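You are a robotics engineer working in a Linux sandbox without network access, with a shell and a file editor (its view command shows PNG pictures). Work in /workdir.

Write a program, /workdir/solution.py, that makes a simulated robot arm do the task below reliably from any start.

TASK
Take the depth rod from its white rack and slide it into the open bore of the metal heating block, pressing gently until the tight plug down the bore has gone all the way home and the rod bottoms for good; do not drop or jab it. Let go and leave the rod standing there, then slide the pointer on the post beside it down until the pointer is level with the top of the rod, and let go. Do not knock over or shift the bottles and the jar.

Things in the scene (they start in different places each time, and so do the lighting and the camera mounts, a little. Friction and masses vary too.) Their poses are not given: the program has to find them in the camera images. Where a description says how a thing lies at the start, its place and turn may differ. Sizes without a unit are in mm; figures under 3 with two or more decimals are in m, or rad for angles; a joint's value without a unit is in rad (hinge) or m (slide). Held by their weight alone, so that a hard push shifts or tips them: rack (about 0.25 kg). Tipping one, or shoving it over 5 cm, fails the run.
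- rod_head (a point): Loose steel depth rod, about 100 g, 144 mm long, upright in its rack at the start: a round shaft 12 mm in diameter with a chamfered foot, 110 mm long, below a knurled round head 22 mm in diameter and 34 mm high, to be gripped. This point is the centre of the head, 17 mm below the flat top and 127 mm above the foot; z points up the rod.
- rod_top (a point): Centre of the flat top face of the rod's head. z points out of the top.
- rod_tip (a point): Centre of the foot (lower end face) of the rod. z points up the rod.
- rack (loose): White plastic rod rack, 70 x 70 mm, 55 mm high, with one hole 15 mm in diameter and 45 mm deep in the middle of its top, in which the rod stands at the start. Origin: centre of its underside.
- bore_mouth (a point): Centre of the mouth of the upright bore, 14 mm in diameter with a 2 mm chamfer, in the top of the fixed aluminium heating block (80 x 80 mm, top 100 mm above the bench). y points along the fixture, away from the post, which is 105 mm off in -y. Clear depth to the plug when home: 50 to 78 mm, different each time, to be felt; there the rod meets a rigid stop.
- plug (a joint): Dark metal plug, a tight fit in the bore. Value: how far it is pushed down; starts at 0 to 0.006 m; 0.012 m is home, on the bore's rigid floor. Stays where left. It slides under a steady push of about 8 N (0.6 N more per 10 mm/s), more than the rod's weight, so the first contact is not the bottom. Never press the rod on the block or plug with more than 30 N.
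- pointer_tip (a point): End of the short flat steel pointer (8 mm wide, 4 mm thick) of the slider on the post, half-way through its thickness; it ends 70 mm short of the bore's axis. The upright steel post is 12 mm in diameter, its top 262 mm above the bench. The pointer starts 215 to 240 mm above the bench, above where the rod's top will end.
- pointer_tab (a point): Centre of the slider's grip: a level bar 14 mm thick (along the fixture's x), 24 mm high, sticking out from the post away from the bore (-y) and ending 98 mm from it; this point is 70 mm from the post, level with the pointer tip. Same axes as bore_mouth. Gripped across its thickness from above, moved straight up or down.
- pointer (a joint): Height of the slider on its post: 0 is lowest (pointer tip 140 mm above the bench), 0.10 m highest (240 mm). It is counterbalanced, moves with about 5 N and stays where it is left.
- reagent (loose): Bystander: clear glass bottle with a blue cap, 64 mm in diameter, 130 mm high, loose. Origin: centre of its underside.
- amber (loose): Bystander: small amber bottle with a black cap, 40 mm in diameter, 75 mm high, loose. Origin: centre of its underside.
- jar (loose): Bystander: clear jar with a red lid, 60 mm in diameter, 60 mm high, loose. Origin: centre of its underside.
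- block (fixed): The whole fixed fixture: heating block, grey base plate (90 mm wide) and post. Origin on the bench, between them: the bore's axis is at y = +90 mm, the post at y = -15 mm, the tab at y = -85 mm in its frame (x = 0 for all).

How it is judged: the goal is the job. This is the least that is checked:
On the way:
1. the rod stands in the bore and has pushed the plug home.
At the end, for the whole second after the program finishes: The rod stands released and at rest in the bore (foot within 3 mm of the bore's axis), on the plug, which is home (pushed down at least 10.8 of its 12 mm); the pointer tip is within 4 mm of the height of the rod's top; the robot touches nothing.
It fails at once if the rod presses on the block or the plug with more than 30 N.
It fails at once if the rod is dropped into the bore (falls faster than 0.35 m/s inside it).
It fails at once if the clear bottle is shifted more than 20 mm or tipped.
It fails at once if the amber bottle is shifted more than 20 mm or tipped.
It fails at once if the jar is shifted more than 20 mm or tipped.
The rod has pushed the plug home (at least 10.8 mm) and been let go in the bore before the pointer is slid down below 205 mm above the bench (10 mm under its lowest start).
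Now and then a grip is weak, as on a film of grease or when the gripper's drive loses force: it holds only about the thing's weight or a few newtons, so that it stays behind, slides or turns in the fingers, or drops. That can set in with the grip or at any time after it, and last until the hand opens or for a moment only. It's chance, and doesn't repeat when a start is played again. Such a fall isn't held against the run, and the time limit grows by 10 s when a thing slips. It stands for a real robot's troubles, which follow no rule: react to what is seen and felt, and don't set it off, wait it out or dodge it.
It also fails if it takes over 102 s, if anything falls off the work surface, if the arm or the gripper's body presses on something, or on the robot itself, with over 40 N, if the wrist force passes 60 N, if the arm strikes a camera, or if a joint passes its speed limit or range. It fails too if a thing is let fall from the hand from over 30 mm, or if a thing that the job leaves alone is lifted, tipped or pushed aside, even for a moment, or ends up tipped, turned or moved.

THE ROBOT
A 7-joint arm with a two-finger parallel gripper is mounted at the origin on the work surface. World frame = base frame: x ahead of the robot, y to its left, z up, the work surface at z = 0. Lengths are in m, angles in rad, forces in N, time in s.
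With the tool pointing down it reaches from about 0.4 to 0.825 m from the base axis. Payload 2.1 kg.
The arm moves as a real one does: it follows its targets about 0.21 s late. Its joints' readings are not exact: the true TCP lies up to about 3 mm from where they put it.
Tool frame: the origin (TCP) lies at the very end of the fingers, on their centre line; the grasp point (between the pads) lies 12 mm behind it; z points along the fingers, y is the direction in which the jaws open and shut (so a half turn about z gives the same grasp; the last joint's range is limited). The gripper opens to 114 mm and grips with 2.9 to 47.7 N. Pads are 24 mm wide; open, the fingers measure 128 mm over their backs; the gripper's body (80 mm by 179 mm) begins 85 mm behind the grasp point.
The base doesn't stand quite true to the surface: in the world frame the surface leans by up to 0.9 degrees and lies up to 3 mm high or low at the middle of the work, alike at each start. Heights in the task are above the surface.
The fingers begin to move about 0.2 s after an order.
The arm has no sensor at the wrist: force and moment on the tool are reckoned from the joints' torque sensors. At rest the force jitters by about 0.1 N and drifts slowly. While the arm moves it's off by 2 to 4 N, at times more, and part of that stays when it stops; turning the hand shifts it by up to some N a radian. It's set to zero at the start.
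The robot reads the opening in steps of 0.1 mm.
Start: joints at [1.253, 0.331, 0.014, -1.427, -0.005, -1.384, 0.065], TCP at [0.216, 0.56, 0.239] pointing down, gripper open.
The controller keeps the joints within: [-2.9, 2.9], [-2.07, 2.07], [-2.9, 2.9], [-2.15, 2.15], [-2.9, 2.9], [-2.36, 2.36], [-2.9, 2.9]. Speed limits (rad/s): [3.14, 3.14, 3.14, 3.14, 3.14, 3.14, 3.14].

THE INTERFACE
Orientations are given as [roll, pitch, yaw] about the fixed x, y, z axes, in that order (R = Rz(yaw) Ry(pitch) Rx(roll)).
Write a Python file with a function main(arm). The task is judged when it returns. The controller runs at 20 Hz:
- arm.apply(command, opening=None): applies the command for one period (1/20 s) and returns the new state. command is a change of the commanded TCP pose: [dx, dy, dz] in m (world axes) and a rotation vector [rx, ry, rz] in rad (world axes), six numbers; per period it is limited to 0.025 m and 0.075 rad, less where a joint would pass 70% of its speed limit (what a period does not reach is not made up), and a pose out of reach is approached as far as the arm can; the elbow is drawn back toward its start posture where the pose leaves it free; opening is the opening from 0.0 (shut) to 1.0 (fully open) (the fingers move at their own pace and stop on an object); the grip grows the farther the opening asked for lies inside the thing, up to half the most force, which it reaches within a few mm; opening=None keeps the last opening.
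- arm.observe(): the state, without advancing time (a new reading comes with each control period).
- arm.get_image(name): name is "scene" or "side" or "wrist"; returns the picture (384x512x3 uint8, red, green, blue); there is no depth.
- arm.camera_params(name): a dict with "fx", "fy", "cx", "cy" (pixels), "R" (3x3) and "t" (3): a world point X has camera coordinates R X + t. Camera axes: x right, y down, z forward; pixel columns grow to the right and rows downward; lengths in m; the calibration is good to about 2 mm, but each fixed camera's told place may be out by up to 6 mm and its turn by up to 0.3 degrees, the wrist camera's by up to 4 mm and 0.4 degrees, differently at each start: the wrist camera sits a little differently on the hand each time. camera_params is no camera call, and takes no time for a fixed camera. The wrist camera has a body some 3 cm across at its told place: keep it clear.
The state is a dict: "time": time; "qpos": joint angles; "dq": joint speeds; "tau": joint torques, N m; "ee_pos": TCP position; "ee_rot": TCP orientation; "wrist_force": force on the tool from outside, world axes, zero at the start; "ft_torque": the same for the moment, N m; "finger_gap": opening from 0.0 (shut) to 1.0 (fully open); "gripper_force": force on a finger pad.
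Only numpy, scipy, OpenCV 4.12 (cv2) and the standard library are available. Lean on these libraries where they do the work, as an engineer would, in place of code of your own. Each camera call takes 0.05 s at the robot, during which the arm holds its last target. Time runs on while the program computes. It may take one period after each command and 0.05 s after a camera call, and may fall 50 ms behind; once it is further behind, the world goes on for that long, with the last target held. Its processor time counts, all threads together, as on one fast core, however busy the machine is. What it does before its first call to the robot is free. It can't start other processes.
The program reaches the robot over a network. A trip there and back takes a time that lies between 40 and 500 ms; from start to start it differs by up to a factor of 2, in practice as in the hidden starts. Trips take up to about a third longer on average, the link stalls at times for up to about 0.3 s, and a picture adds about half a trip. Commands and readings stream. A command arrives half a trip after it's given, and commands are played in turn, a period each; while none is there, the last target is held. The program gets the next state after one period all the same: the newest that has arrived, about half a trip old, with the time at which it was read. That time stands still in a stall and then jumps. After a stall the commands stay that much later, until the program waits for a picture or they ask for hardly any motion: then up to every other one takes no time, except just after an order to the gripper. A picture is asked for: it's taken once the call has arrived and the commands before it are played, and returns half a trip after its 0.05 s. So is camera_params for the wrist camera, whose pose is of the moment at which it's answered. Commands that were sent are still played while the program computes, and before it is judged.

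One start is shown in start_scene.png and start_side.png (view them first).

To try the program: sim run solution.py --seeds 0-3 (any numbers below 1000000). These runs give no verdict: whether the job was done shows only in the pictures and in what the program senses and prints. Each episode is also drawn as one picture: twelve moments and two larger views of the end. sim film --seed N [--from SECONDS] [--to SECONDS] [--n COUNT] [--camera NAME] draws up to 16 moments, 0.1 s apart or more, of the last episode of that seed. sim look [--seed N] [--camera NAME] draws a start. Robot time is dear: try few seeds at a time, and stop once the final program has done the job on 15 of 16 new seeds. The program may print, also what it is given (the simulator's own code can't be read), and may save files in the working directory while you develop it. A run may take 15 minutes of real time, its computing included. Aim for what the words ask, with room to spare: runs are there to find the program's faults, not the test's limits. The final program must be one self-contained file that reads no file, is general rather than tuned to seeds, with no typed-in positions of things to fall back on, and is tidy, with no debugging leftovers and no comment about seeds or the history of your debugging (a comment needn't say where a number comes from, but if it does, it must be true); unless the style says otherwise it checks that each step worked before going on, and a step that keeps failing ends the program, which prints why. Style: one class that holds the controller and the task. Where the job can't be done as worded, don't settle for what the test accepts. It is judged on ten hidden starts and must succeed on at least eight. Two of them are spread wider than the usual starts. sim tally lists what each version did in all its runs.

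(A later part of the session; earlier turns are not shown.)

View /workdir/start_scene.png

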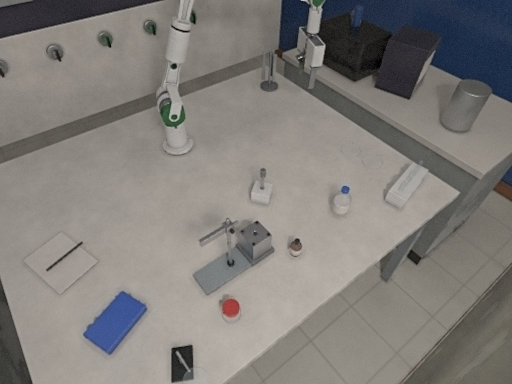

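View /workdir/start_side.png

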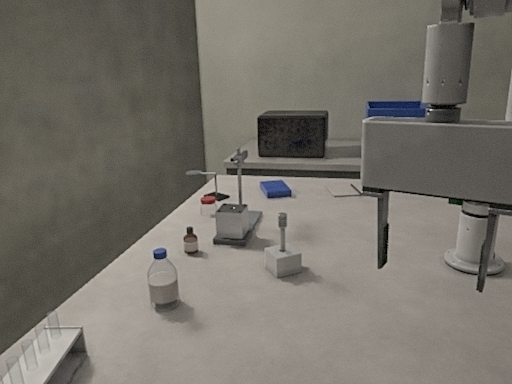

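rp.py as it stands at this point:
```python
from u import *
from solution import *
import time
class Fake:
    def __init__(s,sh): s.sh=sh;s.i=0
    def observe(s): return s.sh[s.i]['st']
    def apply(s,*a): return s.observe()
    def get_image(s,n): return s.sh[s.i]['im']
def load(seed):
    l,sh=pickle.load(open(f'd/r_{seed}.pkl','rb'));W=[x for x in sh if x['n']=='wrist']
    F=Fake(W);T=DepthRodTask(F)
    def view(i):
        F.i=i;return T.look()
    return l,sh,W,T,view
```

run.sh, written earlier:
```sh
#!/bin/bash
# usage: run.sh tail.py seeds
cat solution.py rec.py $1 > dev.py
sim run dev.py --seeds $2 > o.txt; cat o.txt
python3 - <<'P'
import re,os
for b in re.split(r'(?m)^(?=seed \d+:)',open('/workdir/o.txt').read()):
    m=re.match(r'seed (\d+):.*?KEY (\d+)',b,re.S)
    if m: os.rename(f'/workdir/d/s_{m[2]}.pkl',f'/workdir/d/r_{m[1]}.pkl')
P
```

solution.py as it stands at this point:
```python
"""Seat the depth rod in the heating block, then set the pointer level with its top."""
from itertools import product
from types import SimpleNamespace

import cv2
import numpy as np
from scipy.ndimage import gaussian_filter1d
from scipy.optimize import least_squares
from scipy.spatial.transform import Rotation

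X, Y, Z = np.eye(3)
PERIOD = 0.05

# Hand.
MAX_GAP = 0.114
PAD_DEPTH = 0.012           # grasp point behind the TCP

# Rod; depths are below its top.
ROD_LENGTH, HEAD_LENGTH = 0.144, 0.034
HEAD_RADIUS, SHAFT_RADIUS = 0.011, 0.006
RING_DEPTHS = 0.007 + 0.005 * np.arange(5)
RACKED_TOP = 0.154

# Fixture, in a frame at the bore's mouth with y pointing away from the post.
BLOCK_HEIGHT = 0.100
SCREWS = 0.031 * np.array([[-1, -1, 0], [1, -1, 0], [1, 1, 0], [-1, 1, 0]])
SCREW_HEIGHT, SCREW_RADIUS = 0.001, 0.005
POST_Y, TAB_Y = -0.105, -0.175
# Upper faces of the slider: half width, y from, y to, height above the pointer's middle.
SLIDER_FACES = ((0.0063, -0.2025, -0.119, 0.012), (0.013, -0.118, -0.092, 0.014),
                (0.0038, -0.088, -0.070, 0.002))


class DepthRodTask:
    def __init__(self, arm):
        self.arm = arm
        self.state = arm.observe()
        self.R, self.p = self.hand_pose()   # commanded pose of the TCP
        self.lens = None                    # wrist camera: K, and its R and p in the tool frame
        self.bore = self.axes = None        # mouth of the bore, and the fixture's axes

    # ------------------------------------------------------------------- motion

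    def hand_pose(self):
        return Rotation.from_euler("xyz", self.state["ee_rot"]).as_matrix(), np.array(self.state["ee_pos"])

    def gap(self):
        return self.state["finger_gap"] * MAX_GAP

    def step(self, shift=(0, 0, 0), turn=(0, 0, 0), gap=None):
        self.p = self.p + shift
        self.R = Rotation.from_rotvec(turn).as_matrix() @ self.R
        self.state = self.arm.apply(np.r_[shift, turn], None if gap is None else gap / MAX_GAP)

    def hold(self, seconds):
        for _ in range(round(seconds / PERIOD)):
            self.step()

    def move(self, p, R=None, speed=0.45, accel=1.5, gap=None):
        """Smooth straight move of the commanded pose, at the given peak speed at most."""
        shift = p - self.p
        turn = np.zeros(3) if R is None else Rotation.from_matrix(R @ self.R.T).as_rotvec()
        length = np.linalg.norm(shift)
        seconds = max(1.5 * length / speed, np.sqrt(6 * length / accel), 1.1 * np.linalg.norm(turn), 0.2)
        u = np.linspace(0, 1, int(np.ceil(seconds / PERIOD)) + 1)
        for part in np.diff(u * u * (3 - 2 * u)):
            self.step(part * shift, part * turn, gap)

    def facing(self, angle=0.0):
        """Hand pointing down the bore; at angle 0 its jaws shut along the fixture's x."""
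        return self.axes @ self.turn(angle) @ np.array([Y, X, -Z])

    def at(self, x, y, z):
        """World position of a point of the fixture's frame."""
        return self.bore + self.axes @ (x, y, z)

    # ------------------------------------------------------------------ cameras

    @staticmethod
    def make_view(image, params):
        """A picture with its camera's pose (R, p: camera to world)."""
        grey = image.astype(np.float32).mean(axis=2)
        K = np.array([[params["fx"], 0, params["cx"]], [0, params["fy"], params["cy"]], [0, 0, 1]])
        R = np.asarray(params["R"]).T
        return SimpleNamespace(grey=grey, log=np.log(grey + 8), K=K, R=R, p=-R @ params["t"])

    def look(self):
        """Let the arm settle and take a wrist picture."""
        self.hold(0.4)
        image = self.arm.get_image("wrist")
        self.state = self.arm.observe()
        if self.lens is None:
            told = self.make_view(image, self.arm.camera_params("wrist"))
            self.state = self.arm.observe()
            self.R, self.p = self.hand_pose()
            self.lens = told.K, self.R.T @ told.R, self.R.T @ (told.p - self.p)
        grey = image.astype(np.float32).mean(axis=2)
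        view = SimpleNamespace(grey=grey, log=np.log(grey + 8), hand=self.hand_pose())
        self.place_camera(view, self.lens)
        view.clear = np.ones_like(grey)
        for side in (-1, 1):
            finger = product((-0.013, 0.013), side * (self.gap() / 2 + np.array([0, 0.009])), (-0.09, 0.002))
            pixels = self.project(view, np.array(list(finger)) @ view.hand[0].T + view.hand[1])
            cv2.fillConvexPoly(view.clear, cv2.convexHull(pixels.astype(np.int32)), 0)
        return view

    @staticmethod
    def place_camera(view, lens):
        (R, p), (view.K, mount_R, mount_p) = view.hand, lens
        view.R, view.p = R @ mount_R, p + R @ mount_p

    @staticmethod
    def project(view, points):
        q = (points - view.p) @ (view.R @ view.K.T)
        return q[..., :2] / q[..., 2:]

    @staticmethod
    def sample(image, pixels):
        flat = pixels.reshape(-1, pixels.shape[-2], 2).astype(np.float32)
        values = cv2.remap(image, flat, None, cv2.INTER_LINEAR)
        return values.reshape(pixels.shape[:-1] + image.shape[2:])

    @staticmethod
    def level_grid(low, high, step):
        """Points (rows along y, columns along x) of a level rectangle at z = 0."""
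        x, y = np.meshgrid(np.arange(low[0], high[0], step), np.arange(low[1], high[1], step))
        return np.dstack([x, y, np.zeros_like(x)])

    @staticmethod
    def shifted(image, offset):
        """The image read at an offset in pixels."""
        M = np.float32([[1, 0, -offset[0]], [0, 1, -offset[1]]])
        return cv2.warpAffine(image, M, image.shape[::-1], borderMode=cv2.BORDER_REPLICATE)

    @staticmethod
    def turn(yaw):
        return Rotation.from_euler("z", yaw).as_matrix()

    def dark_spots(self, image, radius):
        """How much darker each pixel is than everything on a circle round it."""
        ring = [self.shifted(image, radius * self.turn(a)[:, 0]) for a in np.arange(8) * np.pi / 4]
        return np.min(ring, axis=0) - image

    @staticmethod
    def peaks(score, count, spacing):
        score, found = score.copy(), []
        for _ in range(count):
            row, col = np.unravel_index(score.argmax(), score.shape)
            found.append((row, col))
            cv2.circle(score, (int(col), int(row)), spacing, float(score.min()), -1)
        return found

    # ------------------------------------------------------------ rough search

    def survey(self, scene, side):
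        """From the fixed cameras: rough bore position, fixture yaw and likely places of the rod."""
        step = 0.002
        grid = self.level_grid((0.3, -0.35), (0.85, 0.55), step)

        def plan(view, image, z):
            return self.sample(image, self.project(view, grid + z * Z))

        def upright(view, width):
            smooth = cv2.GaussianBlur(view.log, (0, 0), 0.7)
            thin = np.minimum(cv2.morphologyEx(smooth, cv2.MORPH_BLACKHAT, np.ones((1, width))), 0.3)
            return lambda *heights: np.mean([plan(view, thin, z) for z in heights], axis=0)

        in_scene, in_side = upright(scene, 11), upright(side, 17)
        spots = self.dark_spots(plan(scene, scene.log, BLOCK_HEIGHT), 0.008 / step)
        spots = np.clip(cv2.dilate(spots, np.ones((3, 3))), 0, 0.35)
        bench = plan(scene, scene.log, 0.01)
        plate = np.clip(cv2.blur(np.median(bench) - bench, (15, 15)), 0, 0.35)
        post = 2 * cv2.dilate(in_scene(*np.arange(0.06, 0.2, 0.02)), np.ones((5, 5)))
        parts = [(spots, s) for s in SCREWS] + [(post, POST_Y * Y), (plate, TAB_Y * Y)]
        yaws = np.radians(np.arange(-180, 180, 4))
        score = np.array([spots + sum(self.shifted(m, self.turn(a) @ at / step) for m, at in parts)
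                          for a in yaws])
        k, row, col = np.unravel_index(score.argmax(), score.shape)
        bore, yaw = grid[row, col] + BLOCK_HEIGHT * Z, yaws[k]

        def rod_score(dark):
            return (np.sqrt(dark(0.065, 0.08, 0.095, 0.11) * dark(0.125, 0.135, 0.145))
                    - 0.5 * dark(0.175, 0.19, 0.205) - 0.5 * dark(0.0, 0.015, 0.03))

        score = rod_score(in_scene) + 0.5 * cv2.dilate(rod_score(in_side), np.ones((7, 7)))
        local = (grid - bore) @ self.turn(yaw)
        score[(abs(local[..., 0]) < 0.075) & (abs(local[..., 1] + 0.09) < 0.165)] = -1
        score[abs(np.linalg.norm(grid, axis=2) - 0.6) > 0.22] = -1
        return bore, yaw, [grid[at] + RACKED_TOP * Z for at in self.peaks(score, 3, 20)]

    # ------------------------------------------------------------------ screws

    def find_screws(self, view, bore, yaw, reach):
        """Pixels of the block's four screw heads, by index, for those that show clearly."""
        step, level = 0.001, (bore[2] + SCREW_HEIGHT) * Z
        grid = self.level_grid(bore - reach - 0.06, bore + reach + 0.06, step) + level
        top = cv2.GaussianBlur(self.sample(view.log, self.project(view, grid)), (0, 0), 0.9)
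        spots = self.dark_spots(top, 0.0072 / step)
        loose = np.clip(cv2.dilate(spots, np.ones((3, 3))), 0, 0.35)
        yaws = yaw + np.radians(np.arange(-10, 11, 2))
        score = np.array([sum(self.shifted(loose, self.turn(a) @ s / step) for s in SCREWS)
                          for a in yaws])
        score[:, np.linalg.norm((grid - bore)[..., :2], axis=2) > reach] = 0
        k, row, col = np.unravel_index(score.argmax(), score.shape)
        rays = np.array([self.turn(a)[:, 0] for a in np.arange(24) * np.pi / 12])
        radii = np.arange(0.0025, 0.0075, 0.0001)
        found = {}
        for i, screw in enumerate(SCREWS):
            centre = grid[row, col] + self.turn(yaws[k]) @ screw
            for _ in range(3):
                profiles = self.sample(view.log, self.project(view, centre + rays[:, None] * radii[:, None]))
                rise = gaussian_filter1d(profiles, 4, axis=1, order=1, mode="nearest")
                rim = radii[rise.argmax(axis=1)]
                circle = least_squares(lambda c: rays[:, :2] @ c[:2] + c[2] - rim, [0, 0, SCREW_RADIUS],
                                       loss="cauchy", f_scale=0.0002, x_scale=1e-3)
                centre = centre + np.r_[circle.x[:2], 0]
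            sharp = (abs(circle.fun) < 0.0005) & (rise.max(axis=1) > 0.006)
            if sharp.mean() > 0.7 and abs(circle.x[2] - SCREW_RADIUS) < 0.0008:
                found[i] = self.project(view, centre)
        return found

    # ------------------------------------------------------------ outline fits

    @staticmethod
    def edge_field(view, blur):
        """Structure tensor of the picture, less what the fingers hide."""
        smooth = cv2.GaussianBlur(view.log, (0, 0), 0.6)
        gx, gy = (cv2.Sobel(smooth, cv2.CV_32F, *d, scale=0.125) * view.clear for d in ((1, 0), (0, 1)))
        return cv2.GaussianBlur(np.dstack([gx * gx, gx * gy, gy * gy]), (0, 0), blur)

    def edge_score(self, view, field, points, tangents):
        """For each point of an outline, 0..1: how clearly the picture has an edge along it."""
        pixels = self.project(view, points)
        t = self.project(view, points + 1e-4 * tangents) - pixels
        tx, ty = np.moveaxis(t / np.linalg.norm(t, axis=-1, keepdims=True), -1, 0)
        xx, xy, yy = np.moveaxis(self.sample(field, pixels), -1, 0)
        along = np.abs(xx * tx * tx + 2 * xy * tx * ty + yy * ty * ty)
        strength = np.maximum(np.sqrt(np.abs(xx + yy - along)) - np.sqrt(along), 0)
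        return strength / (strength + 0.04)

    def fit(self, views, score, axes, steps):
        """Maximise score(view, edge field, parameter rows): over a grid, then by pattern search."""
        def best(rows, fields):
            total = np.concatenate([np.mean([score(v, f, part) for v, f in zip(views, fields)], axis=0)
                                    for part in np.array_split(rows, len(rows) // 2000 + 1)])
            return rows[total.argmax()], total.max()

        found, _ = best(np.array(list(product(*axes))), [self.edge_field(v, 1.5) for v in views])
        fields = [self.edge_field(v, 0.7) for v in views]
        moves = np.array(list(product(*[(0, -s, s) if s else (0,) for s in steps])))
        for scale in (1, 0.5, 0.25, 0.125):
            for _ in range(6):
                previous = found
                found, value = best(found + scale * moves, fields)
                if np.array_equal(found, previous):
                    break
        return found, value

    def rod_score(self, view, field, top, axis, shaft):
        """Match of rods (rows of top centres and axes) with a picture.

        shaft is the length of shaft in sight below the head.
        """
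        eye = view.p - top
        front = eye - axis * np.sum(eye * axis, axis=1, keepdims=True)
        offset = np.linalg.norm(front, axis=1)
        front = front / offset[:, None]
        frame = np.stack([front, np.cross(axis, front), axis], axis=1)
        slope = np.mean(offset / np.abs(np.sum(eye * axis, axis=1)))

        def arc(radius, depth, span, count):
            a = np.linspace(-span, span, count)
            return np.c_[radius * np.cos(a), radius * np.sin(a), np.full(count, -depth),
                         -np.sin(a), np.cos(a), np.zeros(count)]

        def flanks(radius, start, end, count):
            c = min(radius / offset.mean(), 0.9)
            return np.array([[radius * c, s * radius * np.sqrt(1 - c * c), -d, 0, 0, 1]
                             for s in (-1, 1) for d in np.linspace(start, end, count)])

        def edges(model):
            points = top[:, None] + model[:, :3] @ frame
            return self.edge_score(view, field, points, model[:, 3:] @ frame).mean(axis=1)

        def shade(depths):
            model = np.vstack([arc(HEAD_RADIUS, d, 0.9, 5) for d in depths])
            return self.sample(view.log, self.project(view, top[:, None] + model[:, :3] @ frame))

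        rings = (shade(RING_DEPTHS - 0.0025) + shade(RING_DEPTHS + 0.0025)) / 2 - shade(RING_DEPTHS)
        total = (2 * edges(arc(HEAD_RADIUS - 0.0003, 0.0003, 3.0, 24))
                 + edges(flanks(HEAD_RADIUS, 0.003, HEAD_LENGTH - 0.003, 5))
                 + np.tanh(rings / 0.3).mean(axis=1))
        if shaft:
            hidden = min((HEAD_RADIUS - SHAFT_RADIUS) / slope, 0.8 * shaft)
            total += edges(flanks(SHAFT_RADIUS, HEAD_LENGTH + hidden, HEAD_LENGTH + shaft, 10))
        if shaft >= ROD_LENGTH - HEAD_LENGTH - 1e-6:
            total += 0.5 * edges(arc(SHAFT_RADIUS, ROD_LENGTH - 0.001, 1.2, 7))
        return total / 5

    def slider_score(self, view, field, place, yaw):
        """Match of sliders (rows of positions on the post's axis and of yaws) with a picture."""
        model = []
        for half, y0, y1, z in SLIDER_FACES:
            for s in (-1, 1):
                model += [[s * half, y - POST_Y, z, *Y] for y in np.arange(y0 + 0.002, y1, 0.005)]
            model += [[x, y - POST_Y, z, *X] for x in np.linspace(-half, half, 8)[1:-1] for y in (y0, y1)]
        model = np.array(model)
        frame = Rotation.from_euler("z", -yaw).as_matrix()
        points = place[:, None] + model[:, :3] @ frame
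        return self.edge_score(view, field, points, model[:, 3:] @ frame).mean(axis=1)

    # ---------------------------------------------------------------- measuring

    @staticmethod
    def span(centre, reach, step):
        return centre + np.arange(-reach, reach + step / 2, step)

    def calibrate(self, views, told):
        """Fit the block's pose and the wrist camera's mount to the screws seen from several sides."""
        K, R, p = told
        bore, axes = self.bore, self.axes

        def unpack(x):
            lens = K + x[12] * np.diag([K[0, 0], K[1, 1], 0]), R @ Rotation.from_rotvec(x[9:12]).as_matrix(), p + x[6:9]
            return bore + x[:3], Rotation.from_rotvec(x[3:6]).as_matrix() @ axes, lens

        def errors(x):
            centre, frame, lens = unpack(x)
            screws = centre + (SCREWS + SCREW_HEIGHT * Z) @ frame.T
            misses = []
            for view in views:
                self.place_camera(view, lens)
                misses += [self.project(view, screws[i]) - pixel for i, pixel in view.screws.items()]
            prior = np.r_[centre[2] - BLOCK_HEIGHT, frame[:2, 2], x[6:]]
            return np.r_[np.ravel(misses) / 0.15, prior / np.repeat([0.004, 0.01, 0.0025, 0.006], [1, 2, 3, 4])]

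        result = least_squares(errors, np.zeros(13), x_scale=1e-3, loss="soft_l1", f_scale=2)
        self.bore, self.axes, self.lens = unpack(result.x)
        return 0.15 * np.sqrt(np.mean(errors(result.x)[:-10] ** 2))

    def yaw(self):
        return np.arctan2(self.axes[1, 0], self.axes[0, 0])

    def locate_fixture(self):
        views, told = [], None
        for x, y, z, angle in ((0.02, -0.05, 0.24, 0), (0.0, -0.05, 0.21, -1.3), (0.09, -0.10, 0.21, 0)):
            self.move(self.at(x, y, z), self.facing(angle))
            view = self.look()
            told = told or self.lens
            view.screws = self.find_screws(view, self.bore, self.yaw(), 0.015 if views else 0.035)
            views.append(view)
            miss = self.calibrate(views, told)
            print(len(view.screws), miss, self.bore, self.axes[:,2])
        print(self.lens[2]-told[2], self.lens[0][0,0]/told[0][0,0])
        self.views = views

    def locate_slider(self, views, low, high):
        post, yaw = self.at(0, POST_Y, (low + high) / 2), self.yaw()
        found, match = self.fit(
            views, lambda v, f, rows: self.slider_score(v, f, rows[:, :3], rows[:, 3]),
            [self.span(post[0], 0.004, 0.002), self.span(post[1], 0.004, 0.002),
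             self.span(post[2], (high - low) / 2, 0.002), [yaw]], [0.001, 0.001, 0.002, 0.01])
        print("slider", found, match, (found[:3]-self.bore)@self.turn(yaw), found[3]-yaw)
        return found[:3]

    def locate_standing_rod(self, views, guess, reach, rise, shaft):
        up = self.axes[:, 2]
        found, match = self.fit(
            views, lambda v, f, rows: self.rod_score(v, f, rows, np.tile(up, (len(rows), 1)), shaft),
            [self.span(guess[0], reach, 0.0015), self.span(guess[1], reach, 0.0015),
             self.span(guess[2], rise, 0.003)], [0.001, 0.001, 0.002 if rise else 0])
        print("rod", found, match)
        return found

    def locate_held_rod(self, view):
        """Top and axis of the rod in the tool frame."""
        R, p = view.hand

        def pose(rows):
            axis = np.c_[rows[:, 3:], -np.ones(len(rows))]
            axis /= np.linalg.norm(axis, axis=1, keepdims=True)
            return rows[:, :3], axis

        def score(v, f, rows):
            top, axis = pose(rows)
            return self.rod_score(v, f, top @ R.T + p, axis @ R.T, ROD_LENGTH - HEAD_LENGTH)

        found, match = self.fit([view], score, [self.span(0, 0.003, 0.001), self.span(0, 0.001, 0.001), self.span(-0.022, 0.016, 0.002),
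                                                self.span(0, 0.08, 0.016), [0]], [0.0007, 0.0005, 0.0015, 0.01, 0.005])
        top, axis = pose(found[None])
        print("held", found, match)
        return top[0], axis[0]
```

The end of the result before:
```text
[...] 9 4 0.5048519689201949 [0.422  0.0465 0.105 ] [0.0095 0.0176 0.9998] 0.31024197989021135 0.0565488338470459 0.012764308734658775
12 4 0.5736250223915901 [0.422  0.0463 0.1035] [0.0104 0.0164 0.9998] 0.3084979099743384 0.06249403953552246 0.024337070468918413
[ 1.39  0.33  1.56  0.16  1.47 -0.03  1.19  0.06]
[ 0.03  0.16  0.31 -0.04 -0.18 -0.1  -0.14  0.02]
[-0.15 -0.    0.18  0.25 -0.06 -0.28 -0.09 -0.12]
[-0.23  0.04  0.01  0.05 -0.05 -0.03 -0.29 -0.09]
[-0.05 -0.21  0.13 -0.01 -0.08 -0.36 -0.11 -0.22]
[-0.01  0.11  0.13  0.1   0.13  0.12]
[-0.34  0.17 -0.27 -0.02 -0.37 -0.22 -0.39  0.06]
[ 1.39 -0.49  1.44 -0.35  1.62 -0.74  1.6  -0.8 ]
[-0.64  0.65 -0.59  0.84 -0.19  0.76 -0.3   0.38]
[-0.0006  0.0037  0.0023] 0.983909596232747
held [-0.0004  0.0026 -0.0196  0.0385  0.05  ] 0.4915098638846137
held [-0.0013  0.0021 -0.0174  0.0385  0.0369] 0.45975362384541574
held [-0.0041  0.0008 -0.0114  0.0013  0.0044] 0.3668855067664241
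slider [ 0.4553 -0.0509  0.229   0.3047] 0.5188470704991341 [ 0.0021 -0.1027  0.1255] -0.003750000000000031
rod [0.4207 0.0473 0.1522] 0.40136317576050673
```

```bash
cd /workdir; python3 -c "
from rp import *
l,sh,W,T,view=load(1)
for i in (0,8,9,12):
  t=W[i]['st']['time'];print('shot',i,t,W[i]['st']['ee_pos']*1e3,W[i]['st']['ee_rot'],W[i]['st']['qpos'])
  for p,o,s in l:
    if t-.7<s['time']<t+.6: print('  ',round(s['time'],2),(s['ee_pos']-W[i]['st']['ee_pos'])*1e3,(s['ee_rot']-W[i]['st']['ee_rot'])*1e3,np.abs(s['dq']).max().round(3))
"
```

```text
shot 0 4.0 [457.1771   7.0683 342.4448] [ 3.1384 -0.0049  1.8539] [ 0.4596  0.0657 -0.3828 -1.5242  0.03   -1.5543 -1.7768]
   3.31 [-20.6717  37.967   -7.8433] [  2.0788  -0.8812 -63.4224] 0.89
   3.36 [-16.5021  27.6252  -5.8956] [  1.6831  -0.881  -51.3998] 0.735
   3.41 [-12.7854  18.6968  -4.2274] [  0.9409  -0.7481 -40.8804] 0.632
   3.46 [-9.4825 11.2887 -2.8522] [ -0.3912  -0.4715 -32.5792] 0.506
   3.51 [-6.5535  5.4695 -1.7894] [ -2.6501  -0.3478 -26.4448] 0.37
   3.56 [-4.07    0.4511 -0.9682] [ -5.3581   0.7595 -23.1019] 0.255
   3.61 [-3.6235 -2.6289 -0.3443] [ -3.4171   0.4447 -20.7426] 0.2
   4.36 [ 0.6005 -2.6926  0.3147] [-1.4896  0.8123 -5.6455] 0.006
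   4.41 [ 0.5951 -2.838   0.4583] [-1.8182  1.0272 -5.8409] 0.005
   4.45 [ 0.6025 -2.7708  0.5472] [-2.1569  0.8993 -5.794 ] 0.004
   4.51 [ 0.5934 -2.8605  0.6509] [-2.4314  0.973  -5.9621] 0.005
   4.56 [ 0.5993 -2.8142  0.7213] [-2.6973  0.8778 -5.956 ] 0.004
shot 8 60.225 [371.245  -33.668  301.5602] [3.1135 0.0142 1.8952] [ 0.2093 -0.173  -0.1627 -1.8266 -0.0341 -1.4549 -1.8435]
   59.57 [20.4737 31.2906  1.7545] [-0.1574  2.0608 -1.9983] 0.225
   59.62 [14.872  23.0289  1.6751] [-0.484  -0.1838 -5.8149] 0.364
   59.67 [11.5688 17.2943  1.6166] [-0.8525  0.2059 -3.7799] 0.283
   59.72 [ 8.0018 11.5211  1.4125] [-0.8647  0.2825 -3.7722] 0.197
   59.77 [4.9667 6.9698 1.1117] [-0.9844 -0.0051 -3.8008] 0.144
   59.83 [3.2325 4.5266 0.8615] [-0.9683 -0.1956 -3.039 ] 0.108
   60.28 [-0.007   0.0707 -0.0005] [0.049  0.1579 0.4423] 0.019
   60.33 [-0.0112  0.1254  0.0056] [0.0696 0.24   0.718 ] 0.009
   60.38 [-0.0242  0.2391  0.0101] [0.0003 0.0836 0.8715] 0.007
   60.43 [-0.0234  0.318   0.0054] [-0.0247  0.0094  1.0191] 0.006
   60.48 [-0.028   0.3683  0.0178] [-0.0664 -0.0427  1.0965] 0.004
   60.53 [-0.017   0.4182  0.0166] [-0.0924 -0.1015  1.1328] 0.005
   60.58 [0.0073 0.5554 0.022 ] [-0.1421 -0.2833  1.1659] 0.012
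   60.63 [ 0.2322  0.86   -0.4348] [ 1.3056 -0.8493  1.2897] 0.076
   60.67 [ 1.3009  1.3784 -0.8916] [ 2.5909 -1.4461  1.2257] 0.134
   60.73 [ 7.1148  3.2589 -0.6756] [ 1.9671 -1.2053  1.0681] 0.221
   60.78 [13.4555  5.3379 -0.1479] [ 1.4927 -0.9681  1.0591] 0.301
shot 9 61.8667 [530.9804  20.731  306.4517] [3.1157 0.013  1.8967] [ 0.1677  0.1585 -0.0634 -1.495   0.003  -1.4603 -1.7919]
   61.18 [-54.0972 -18.0731  -1.3847] [-1.9586  1.9037  0.823 ] 0.535
   61.23 [-42.1135 -13.5084  -1.2018] [-1.8496  1.8428  1.9872] 0.506
   61.28 [-31.0685  -8.5137  -1.1386] [-2.1764  1.6261  4.6678] 0.451
   61.31 [-25.8744  -5.7386  -1.1706] [-3.0229  1.2733  6.699 ] 0.423
   61.38 [-12.0823   1.1238  -1.2129] [-9.2744  1.1956 11.8667] 0.298
   61.42 [-8.1388  2.3518 -1.2947] [-7.3278  1.2086 14.1552] 0.22
   61.48 [-4.2829  2.5187 -1.1323] [-5.7552  1.3978 14.301 ] 0.144
   62.0 [ 0.614   0.2991 -0.0136] [-1.1924  0.1715 -0.1229] 0.005
   62.05 [ 0.7695  0.3569 -0.025 ] [-1.4937  0.2312 -0.1675] 0.004
   62.1 [ 0.8805  0.3754 -0.0366] [-1.7218  0.295  -0.2469] 0.005
   62.13 [ 0.9472  0.4048 -0.0424] [-1.8635  0.305  -0.2791] 0.004
   62.19 [ 1.0304  0.4121 -0.0599] [-2.0266  0.3491 -0.3436] 0.004
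   62.25 [ 1.0851  0.419  -0.0625] [-2.1784  0.3768 -0.364 ] 0.002
   62.3 [ 1.1878  0.2575 -0.0623] [-2.4573  0.3722 -0.5544] 0.022
   62.35 [ 1.3317 -0.3923 -0.0516] [-2.7705  0.5435  1.1979] 0.094
   62.4 [ 1.4443 -1.6799  0.0199] [-4.4258  1.208   4.5702] 0.142
   62.45 [ 0.8119 -4.6647 -0.0442] [-7.1999  1.3031  8.2157] 0.245
shot 12 80.3417 [532.2288  19.9918 306.5249] [3.1131 0.0142 1.8953] [ 0.0611  0.1407  0.0585 -1.5128 -0.0164 -1.4576 -1.7751]
   79.69 [-17.2945 -42.9608   1.005 ] [-3.0627  0.2191 -1.9804] 0.453
   79.74 [-12.6858 -30.2322   1.0345] [-3.57   -0.5028  2.4934] 0.395
   79.78 [ -9.4234 -20.166    1.0364] [-4.5041 -1.8221  6.4797] 0.297
   79.84 [ -5.7696 -11.2576   1.1005] [-4.8402 -1.0278 10.4071] 0.206
   79.88 [-4.2974 -7.8527  1.0859] [-4.5666 -0.5183 10.9828] 0.193
   79.94 [-2.5407 -3.2158  0.8861] [-3.1772 -0.5263  9.1597] 0.138
```

```bash
cd /workdir; python3 - <<'E'
s=open('solution.py').read()
s=s[:s.index("    def locate_fixture")]
s=s.replace('''        seconds = max(1.5 * length / speed, np.sqrt(6 * length / accel), 1.1 * np.linalg.norm(turn), 0.2)
        u = np.linspace(0, 1, int(np.ceil(seconds / PERIOD)) + 1)
        for part in np.diff(u * u * (3 - 2 * u)):''','''        seconds = max(1.9 * length / speed, np.sqrt(6 * length / accel), 1.4 * np.linalg.norm(turn), 0.2)
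        u = np.linspace(0, 1, int(np.ceil(seconds / PERIOD)) + 1)
        for part in np.diff(u ** 3 * (10 - 15 * u + 6 * u * u)):''').replace("speed=0.45, accel=1.5","speed=0.45, accel=1.2")
s=s.replace('''        self.hold(0.4)
        image = self.arm.get_image("wrist")
        self.state = self.arm.observe()
''','''        self.hold(0.7)
        for _ in range(3):
            image = self.arm.get_image("wrist")
            self.state = self.arm.observe()
            if np.abs(self.state["dq"]).max() < 0.02:
                break
''')
s=s.replace('''    def facing(''','''    def settle(self):
        """Wait until the readings show that the arm has finished its move."""
        self.hold(0.6)
        for _ in range(25):
            time = self.state["time"]
            self.step()
            if self.state["time"] > time and np.abs(self.state["dq"]).max() < 0.015:
                break

    def set_gap(self, gap):
        """Order an opening and wait for the fingers to reach it or to stop on something."""
        self.step(gap=gap)
        for _ in range(50):
            self.step()
            if abs(self.gap() - gap) < 0.002 or (gap == 0 and self.state["gripper_force"] > 1):
                break
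        self.hold(0.15)

    def push(self):
        """Reading of the force on the tool along the bore, upward."""
        return float(np.dot(self.state["wrist_force"], self.up))

    @property
    def up(self):
        return self.axes[:, 2]

    def facing(''')
s=s.replace('''

class DepthRodTask:''','''BORE_DEPTHS, PLUG_TRAVEL = (0.050, 0.078), 0.012

# Task settings.
GRIP_DEPTH = HEAD_LENGTH / 2 + PAD_DEPTH    # TCP below the rod's top
CLEAR = 0.19                # TCP above the mouth when passing over the post
CARRY = 0.045               # rod's foot above the mouth when carried; clears the bottles
TOUCH_FORCE, HOME_FORCE = 5.0, 14.5
TRIES = 3


class DepthRodTask:''')
s+='''    def height(self, point):
        """Height above the bore's mouth, along the fixture's axis."""
        return float((point - self.bore) @ self.up)

    def look_from(self, x, y, z, angle=0.0, gap=None):
        """Wrist picture from a place in the fixture's frame, or the nearest one in easy reach."""
        p = self.at(x, y, z)
        radius = np.linalg.norm(p[:2])
        p[:2] *= np.clip(radius, 0.37, 0.75) / radius
        self.move(p, self.facing(angle), gap=gap)
        return self.look()

    def stereo_views(self):
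        """Two pictures of rod and slider, from either side of the fixture."""
        self.move(self.p + (CLEAR - self.height(self.p)) * self.up)
        return [self.look_from(x, -0.09, CLEAR, gap=0.0) for x in (-0.13, 0.09)]

    def locate_fixture(self):
        views, told = [], None
        for place in ((0.0, -0.05, 0.25, 0), (0.0, -0.05, 0.21, -1.3), (0.09, -0.10, CLEAR, 0),
                      (-0.08, -0.08, 0.22, 0), (0.0, -0.03, 0.23, -1.0)):
            view = self.look_from(*place)
            told = told or self.lens
            view.screws = self.find_screws(view, self.bore, self.yaw(), 0.035)
            print(len(view.screws)) #DBG
            if len(view.screws) >= 3:
                views.append(view)
                miss = self.calibrate(views, told)
                print(miss, self.bore, self.up, self.lens[2]-told[2], self.lens[0][0,0]/told[0][0,0]) #DBG
            if len(views) >= 3 and miss < 0.5:
                return views
        raise RuntimeError("the block's screws cannot be made out")

    def locate_slider(self, views):
        """Point of the post's axis that is level with the pointer."""
        post, yaw = self.at(0, POST_Y, 0.09), self.yaw()
        found, match = self.fit(
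            views, lambda v, f, rows: self.slider_score(v, f, rows[:, :3], rows[:, 3]),
            [self.span(post[0], 0.003, 0.0015), self.span(post[1], 0.003, 0.0015),
             self.span(post[2], 0.056, 0.002), [yaw]], [0.001, 0.001, 0.002, 0.008])
        print("slider", found, match, (found[:3]-self.bore)@self.axes, found[3]-yaw) #DBG
        if match < 0.2:
            raise RuntimeError("the slider cannot be made out")
        return found[:3]

    def locate_standing_rod(self, views, guess, reach, rise, shaft):
        """Top of an upright rod within reach (sideways) and rise (in height) of a guess, or None."""
        found, match = self.fit(
            views, lambda v, f, rows: self.rod_score(v, f, rows, np.tile(self.up, (len(rows), 1)), shaft),
            [self.span(guess[0], reach, 0.0015), self.span(guess[1], reach, 0.0015),
             self.span(guess[2], rise, 0.003)], [0.001, 0.001, 0.002 if rise else 0])
        print("rod", found, match, (found-self.bore)@self.axes) #DBG
        return found if match > 0.28 else None

    def locate_held_rod(self, view, shaft):
        """Top and axis, in the tool frame, of the rod between the fingers."""
        R, p = view.hand

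        def pose(rows):
            axis = np.c_[rows[:, 3:], -np.ones(len(rows))]
            return rows[:, :3], axis / np.linalg.norm(axis, axis=1, keepdims=True)

        def score(v, f, rows):
            top, axis = pose(rows)
            return self.rod_score(v, f, top @ R.T + p, axis @ R.T, shaft)

        found, match = self.fit([view], score, [self.span(0, 0.002, 0.001), self.span(0, 0.001, 0.001), self.span(-0.02, 0.016, 0.002),
                                                self.span(0, 0.048, 0.012), [0]], [0.0007, 0.0005, 0.0015, 0.01, 0.005])
        top, axis = pose(found[None])
        print("held", found, match, top-axis*ROD_LENGTH) #DBG
        return top[0], axis[0]

    # --------------------------------------------------------------------- steps

    def holds(self, width):
        return abs(self.gap() - width) < 0.004

    def grip_rod(self, top):
        self.move(top + 0.012 * self.up, self.facing(), gap=0.05)
        self.hold(0.3)
        self.move(top - GRIP_DEPTH * self.up, speed=0.1)
        self.hold(0.4)
        self.set_gap(0.0)
        return self.holds(2 * HEAD_RADIUS)

    def let_go(self, rise):
        self.set_gap(0.045)
        self.move(self.p + rise * self.up, speed=0.25)

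    def find_racked_rod(self, guesses):
        for guess in guesses:
            guess = guess + (RACKED_TOP - BLOCK_HEIGHT - self.height(guess)) * Z
            self.move(self.p + max(CLEAR - self.height(self.p), 0) * self.up)
            self.move(guess + 0.12 * Z, self.facing(), gap=0.08)
            self.move(guess + 0.04 * Z)
            top = self.locate_standing_rod([self.look()], guess, 0.027, 0, 0.05)
            if top is not None:
                return top
        raise RuntimeError("the rod is not to be seen in its rack")

    def take_rod(self, top):
        """Grip the rod and check that it comes along while its foot is still in the rack."""
        for _ in range(TRIES + 1):
            if self.grip_rod(top):
                self.move(self.p + 0.02 * self.up, speed=0.08)
                held, _ = self.locate_held_rod(self.look(), 0.06)
                if self.holds(2 * HEAD_RADIUS) and held[2] < 0.007 - GRIP_DEPTH:
                    return
                self.move(self.p - max(0.019 - held[2] - GRIP_DEPTH, 0) * self.up, speed=0.05)
            print("the rod did not come along; gripping again")
            self.set_gap(0.08)
            self.move(top + 0.04 * self.up)
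            top = self.locate_standing_rod([self.look()], top, 0.015, 0, 0.05)
            if top is None:
                break
        raise RuntimeError("the rod cannot be taken from its rack")

    def aim_rod(self):
        """Bring the rod, as it is seen to sit in the hand, upright to just over the mouth.

        Returns its foot in the tool frame.
        """
        hover = CARRY + ROD_LENGTH - GRIP_DEPTH
        self.move(self.p + (hover - self.height(self.p)) * self.up, speed=0.25)
        self.move(self.at(0, 0, hover), self.facing(), speed=0.3)
        view = self.look()
        if not self.holds(2 * HEAD_RADIUS):
            raise RuntimeError("the rod has dropped")
        top, axis = self.locate_held_rod(view, ROD_LENGTH - HEAD_LENGTH)
        S=self.find_screws(view,self.bore,self.yaw(),.01);print('screws',np.array([p-self.project(view,self.at(*SCREWS[i]+.001*Z)) for i,p in S.items()]).ravel(), view.hand[1]-self.p) #DBG
        foot = top - ROD_LENGTH * axis
        R = Rotation.align_vectors([self.up], [self.R @ axis])[0].as_matrix() @ self.R
        self.move(self.at(0, 0, 0.004) - R @ foot, R, speed=0.1)
        self.locate_held_rod(self.look(), ROD_LENGTH - HEAD_LENGTH) #DBG
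        self.settle()
        self.move(self.p + self.at(0, 0, 0.004) - self.in_world(foot))
        return foot

    def in_world(self, point):
        R, p = self.hand_pose()
        return p + R @ point

    def descend(self, foot, speed, depth, force):
        """Lower the rod until its foot is at depth or the force reading passes force (then True)."""
        readings, time = [], None
        while -self.height(self.in_world(foot)) < depth and self.holds(2 * HEAD_RADIUS):
            readings.append(self.push())
            if np.mean(readings[-2:]) > force:
                return True
            fresh, time = self.state["time"] != time, self.state["time"]
            if (self.hand_pose()[1] - self.p) @ self.up > 0.012:
                return True
            self.step(-speed * PERIOD * fresh * self.up)
        return False

    def enter_bore(self, foot):
        zero = self.push()
        if self.descend(foot, 0.004, 0.004, zero + TOUCH_FORCE + 1):
            raise RuntimeError("the rod misses the bore")
        self.descend(foot, 0.01, BORE_DEPTHS[0] - PLUG_TRAVEL - 0.01, zero + TOUCH_FORCE + 1)
        self.descend(foot, 0.008, BORE_DEPTHS[1], zero + TOUCH_FORCE)
        return zero

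    def press_home(self, foot, zero):
        """Press slowly; True once the rod stands firm against well over the plug's sliding force."""
        start = -self.height(self.in_world(foot))
        limit = min(start + PLUG_TRAVEL + 0.005, BORE_DEPTHS[1] + 0.005)
        home = False
        for _ in range(2 * TRIES):
            if not self.descend(foot, 0.0025, limit, zero + HOME_FORCE):
                break
            self.hold(1.0)
            home = self.push() > zero + HOME_FORCE
            if home:
                break
        print('press',home,self.state['time'],start,-self.height(self.in_world(foot)),self.push()-zero) #DBG
        self.move(self.p + ((self.hand_pose()[1] - self.p) @ self.up) * self.up)
        self.hold(0.2)
        return home

    def seat_rod(self, foot):
        """Push the plug home and let go, gripping afresh if the rod slips. Returns the last views and the rod's top."""
        zero = self.enter_bore(foot)
        for _ in range(TRIES + 1):
            home = self.press_home(foot, zero)
            self.let_go(0)
            views = self.stereo_views()
            top = self.locate_standing_rod(views, self.at(0, 0, 0.086), 0.006, 0.027, 0.03)
            if top is None:
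                raise RuntimeError("the rod is not to be seen in the bore")
            if home and ROD_LENGTH - self.height(top) > BORE_DEPTHS[0] - 0.003:
                return views, top
            print("the rod has not bottomed; gripping again")
            self.move(self.at(0, 0, CLEAR), gap=0.05)
            self.grip_rod(top)
            zero, foot = self.push(), (ROD_LENGTH - GRIP_DEPTH) * Z
        raise RuntimeError("the plug cannot be pushed home")

    def slide_pointer(self, slider, travel):
        tab = slider + self.axes @ (0, TAB_Y - POST_Y, 0)
        self.move(tab + (CLEAR - self.height(tab)) * self.up, self.facing(), gap=0.045)
        self.move(tab + 0.02 * self.up, speed=0.25)
        self.move(tab - 0.01 * self.up, speed=0.1)
        self.hold(0.4)
        start = self.height(self.p)
        self.set_gap(0.0)
        if self.holds(0.014):
            goal = self.height(self.hand_pose()[1]) + travel
            self.move(self.p + travel * self.up, speed=0.06)
            for _ in range(TRIES):
                self.settle()
                short = goal - self.height(self.hand_pose()[1])
                print('short',short,self.state['wrist_force'],self.state['time']) #DBG
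                if abs(short) < 0.0005:
                    break
                self.move(self.p + np.clip(short, -0.003, 0.003) * self.up)
        self.let_go(0)

    def set_pointer(self, views, top):
        slider = self.locate_slider(views)
        for _ in range(TRIES + 1):
            self.slide_pointer(slider, self.height(top) - self.height(slider))
            views = self.stereo_views()
            slider = self.locate_slider(views)
            self.locate_standing_rod(views, top, 0.003, 0.006, 0.03) #DBG
            error = self.height(slider) - self.height(top)
            if abs(error) < 0.002:
                return error
            print(f"the pointer is {error * 1e3:+.1f} mm off; gripping again")
        raise RuntimeError("the pointer cannot be set")

    def run(self):
        fixed = [self.make_view(self.arm.get_image(name), self.arm.camera_params(name))
                 for name in ("scene", "side")]
        self.bore, yaw, guesses = self.survey(*fixed)
        self.axes = self.turn(yaw)
        self.locate_slider(self.locate_fixture())
        self.take_rod(self.find_racked_rod(guesses))
        views, top = self.seat_rod(self.aim_rod())
        error = self.set_pointer(views, top)
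        print(f"done: rod {(ROD_LENGTH - self.height(top)) * 1e3:.1f} mm deep, pointer {error * 1e3:+.1f} mm from its top")


def main(arm):
    try:
        DepthRodTask(arm).run()
    except RuntimeError as reason:
        print(f"stopped: {reason}")
'''
open('solution.py','w').write(s)
E
cat > tail.py <<'E'
np.set_printoptions(precision=4,suppress=True,linewidth=160)
def main(arm):
    r=Rec(arm);T=r.task=DepthRodTask(r)
    try: T.run()
    except RuntimeError as e: print('stopped',e)
    finally: r.save()
E
./run.sh tail.py 2-4
```

```text
seed 2: ran (66.03 s, 1.18 s of it while the program computed)
  peaks (forces smoothed over 0.04 s; joint_speed as a share of its limit): {'wrist_N': 17.53, 'joint_speed': 0.42}
  printed:
    4
    0.02168676747923356 [ 0.5652 -0.0183  0.1012] [-0.0004  0.0016  1.    ] [-0.     -0.      0.0005] 1.0010193257985442
    4
    0.03442373208331275 [ 0.5639 -0.0155  0.1012] [-0.0009  0.0065  1.    ] [ 0.0013 -0.0005  0.0005] 1.0004189603540359
    4
    0.04240629159232358 [ 0.5638 -0.0156  0.1024] [-0.0028  0.0079  1.    ] [0.0011 0.0003 0.0009] 0.9977312396546507
    slider [ 0.5351 -0.114   0.2356 -0.2925] 0.5377921262645714 [ 0.0008 -0.1034  0.1325] -0.007000000000000006
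    rod [0.6056 0.3086 0.1539] 0.4511154275256389 [-0.051   0.3225  0.0539]
    held [-0.0001  0.001  -0.0267  0.022   0.0131] 0.38290184698276714 [[-0.0032 -0.0009  0.1173]]
    held [-0.0027  0.0003 -0.0212 -0.0018  0.0056] 0.4283775772750352 [[-0.0024 -0.0006  0.1227]]
    screws [ 0.7401  0.3694  0.6024 -0.0357  0.4407  0.1561  0.6526  0.2029] [-0.  0. -0.]
    held [-0.0023  0.0003 -0.0224 -0.003   0.    ] 0.47846723341060776 [[-0.0018  0.0003  0.1216]]
    press True 43.65 0.049641061685906936 0.06004080409614628 17.258500846214105
    rod [ 0.5636 -0.0129  0.1884] 0.40551204553906584 [-0.0006  0.0019  0.086 ]
    slider [ 0.5348 -0.114   0.2349 -0.2885] 0.5827850204381819 [ 0.0005 -0.1035  0.1318] -0.0030000000000000027
    short -0.0037842328207270404 [-1.5525 -0.1239  6.7149] 56.125
    short -0.0008774550911299916 [-1.2273 -0.5541  5.6366] 56.9917
    short 0.0002479591010714627 [-1.2542 -0.2265  5.8132] 57.85
    slider [ 0.534  -0.1144  0.1881 -0.2835] 0.5442805799013744 [-0.0004 -0.1038  0.085 ] 0.0020000000000000018
    rod [ 0.565  -0.013   0.1891] 0.40914027964390076 [0.0008 0.0022 0.0868]
    done: rod 58.0 mm deep, pointer -1.0 mm from its top
    KEY 159672593
seed 3: ran (72.61 s, 1.24 s of it while the program computed)
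  peaks (forces smoothed over 0.04 s; joint_speed as a share of its limit): {'wrist_N': 17.49, 'joint_speed': 0.43}
  printed:
    4
    0.016166710731641967 [0.4637 0.0162 0.1023] [0.0005 0.0001 1.    ] [-0.     -0.      0.0009] 1.0018847232255965
    4
    0.051850070875126254 [0.4632 0.0164 0.1025] [0.0038 0.0031 1.    ] [-0.0004 -0.0002  0.0009] 1.0015266357361439
    4
    0.06556200275183335 [0.4633 0.0162 0.1041] [0.0031 0.0051 1.    ] [-0.0014  0.0022  0.0011] 0.998877964450891
    slider [ 0.4702 -0.087   0.2194  0.0562] 0.5179952888386998 [ 0.0005 -0.104   0.1148] -0.0020000000000000018
    rod [0.5656 0.1763 0.157 ] 0.45470352495559785 [0.1113 0.1535 0.054 ]
    held [-0.0026  0.0014 -0.0191  0.0152  0.0088] 0.46119473170244013 [[-0.0048  0.0002  0.1249]]
    the rod did not come along; gripping again
    rod [0.5674 0.175  0.157 ] 0.46194196187280046 [0.1129 0.1522 0.054 ]
    held [-0.0015  0.0018 -0.0237  0.0062  0.0213] 0.4291527552603235 [[-0.0024 -0.0013  0.1203]]
    held [-0.0024  0.0015 -0.0216  0.0065  0.0187] 0.4150210043491886 [[-0.0033 -0.0012  0.1223]]
    screws [ 0.6479  0.3121  0.441  -0.1553  0.3     0.1065  0.6363  0.1602] [0.0003 0.0004 0.0001]
    held [-0.0039  0.0009 -0.0179  0.002   0.0119] 0.4206898035092747 [[-0.0042 -0.0008  0.1261]]
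    press True 50.325 0.06421116159363657 0.07280938394090493 18.22553351117443
    rod [0.4641 0.0188 0.1794] 0.4959550856468624 [0.0007 0.0021 0.0753]
    slider [ 0.4706 -0.0869  0.2194  0.0612] 0.5494569484985963 [ 0.0009 -0.1039  0.1148] 0.0029999999999999957
    short -0.00355203629061715 [-6.3703  0.1599  5.3982] 62.7333
    short -0.000682971647065142 [-6.3808  0.6694  5.0842] 63.575
    short 0.0001778173624697177 [-6.3274  0.3769  4.8901] 64.4
    slider [ 0.47   -0.0876  0.1794  0.0612] 0.5312103881381469 [ 0.0003 -0.1044  0.0748] 0.0029999999999999957
    rod [0.465  0.0183 0.1786] 0.49359341813189384 [0.0015 0.0016 0.0745]
    done: rod 68.7 mm deep, pointer -0.5 mm from its top
    KEY 160107494
seed 4: ran (47.08 s, 1.06 s of it while the program computed)
  peaks (forces smoothed over 0.04 s; joint_speed as a share of its limit): {'wrist_N': 2.02, 'joint_speed': 0.42}
  printed:
    4
    0.09593953022729011 [0.6278 0.0304 0.0994] [0.0025 0.0005 1.    ] [ 0.      0.     -0.0002] 1.0002118152848398
    4
    0.0842466528999294 [0.6268 0.0298 0.099 ] [0.004  0.0045 1.    ] [-0.0004  0.0001 -0.0004] 1.000550815726127
    4
    0.09382183133920526 [0.6267 0.0296 0.1006] [0.0049 0.0069 1.    ] [-0.0015  0.0031  0.0001] 0.9975400485713966
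    slider [ 0.5976 -0.0696  0.2392 -0.2925] 0.5274873901230166 [-0.     -0.1044  0.1378] -0.0040000000000000036
    rod [0.5434 0.183  0.154 ] 0.49192920101888193 [-0.1237  0.123   0.054 ]
    held [-0.0017  0.0018 -0.0213 -0.0308  0.0037] 0.3594095871466002 [[0.0027 0.0013 0.1226]]
    the rod did not come along; gripping again
    rod [0.5456 0.1846 0.154 ] 0.48600908827856004 [-0.122   0.1252  0.054 ]
    held [-0.0017  0.0018 -0.0071  0.0245  0.0137] 0.29369634452643656 [[-0.0053 -0.0002  0.1368]]
    the rod did not come along; gripping again
    rod [0.5496 0.1803 0.154 ] 0.4795799179008181 [-0.1169  0.1221  0.054 ]
    held [ 0.0015 -0.0011 -0.0185  0.0447  0.0119] 0.2842531376647159 [[-0.005  -0.0028  0.1253]]
    the rod did not come along; gripping again
    rod [0.5543 0.1796 0.154 ] 0.44001141725121595 [-0.1123  0.1228  0.054 ]
    held [-0.0035 -0.003  -0.0176 -0.0035 -0.    ] 0.28109160260301913 [[-0.003  -0.003   0.1264]]
    the rod did not come along; gripping again
    rod [0.559  0.1793 0.154 ] 0.4546659727622222 [-0.1076  0.1238  0.0541]
    stopped the rod cannot be taken from its rack
    KEY 159763532
seed 2 drawn, picture: /workdir/pics/film_43_2.png
seed 3 drawn, picture: /workdir/pics/film_43_3.png
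seed 4 drawn, picture: /workdir/pics/film_43_4.png
3 run
```

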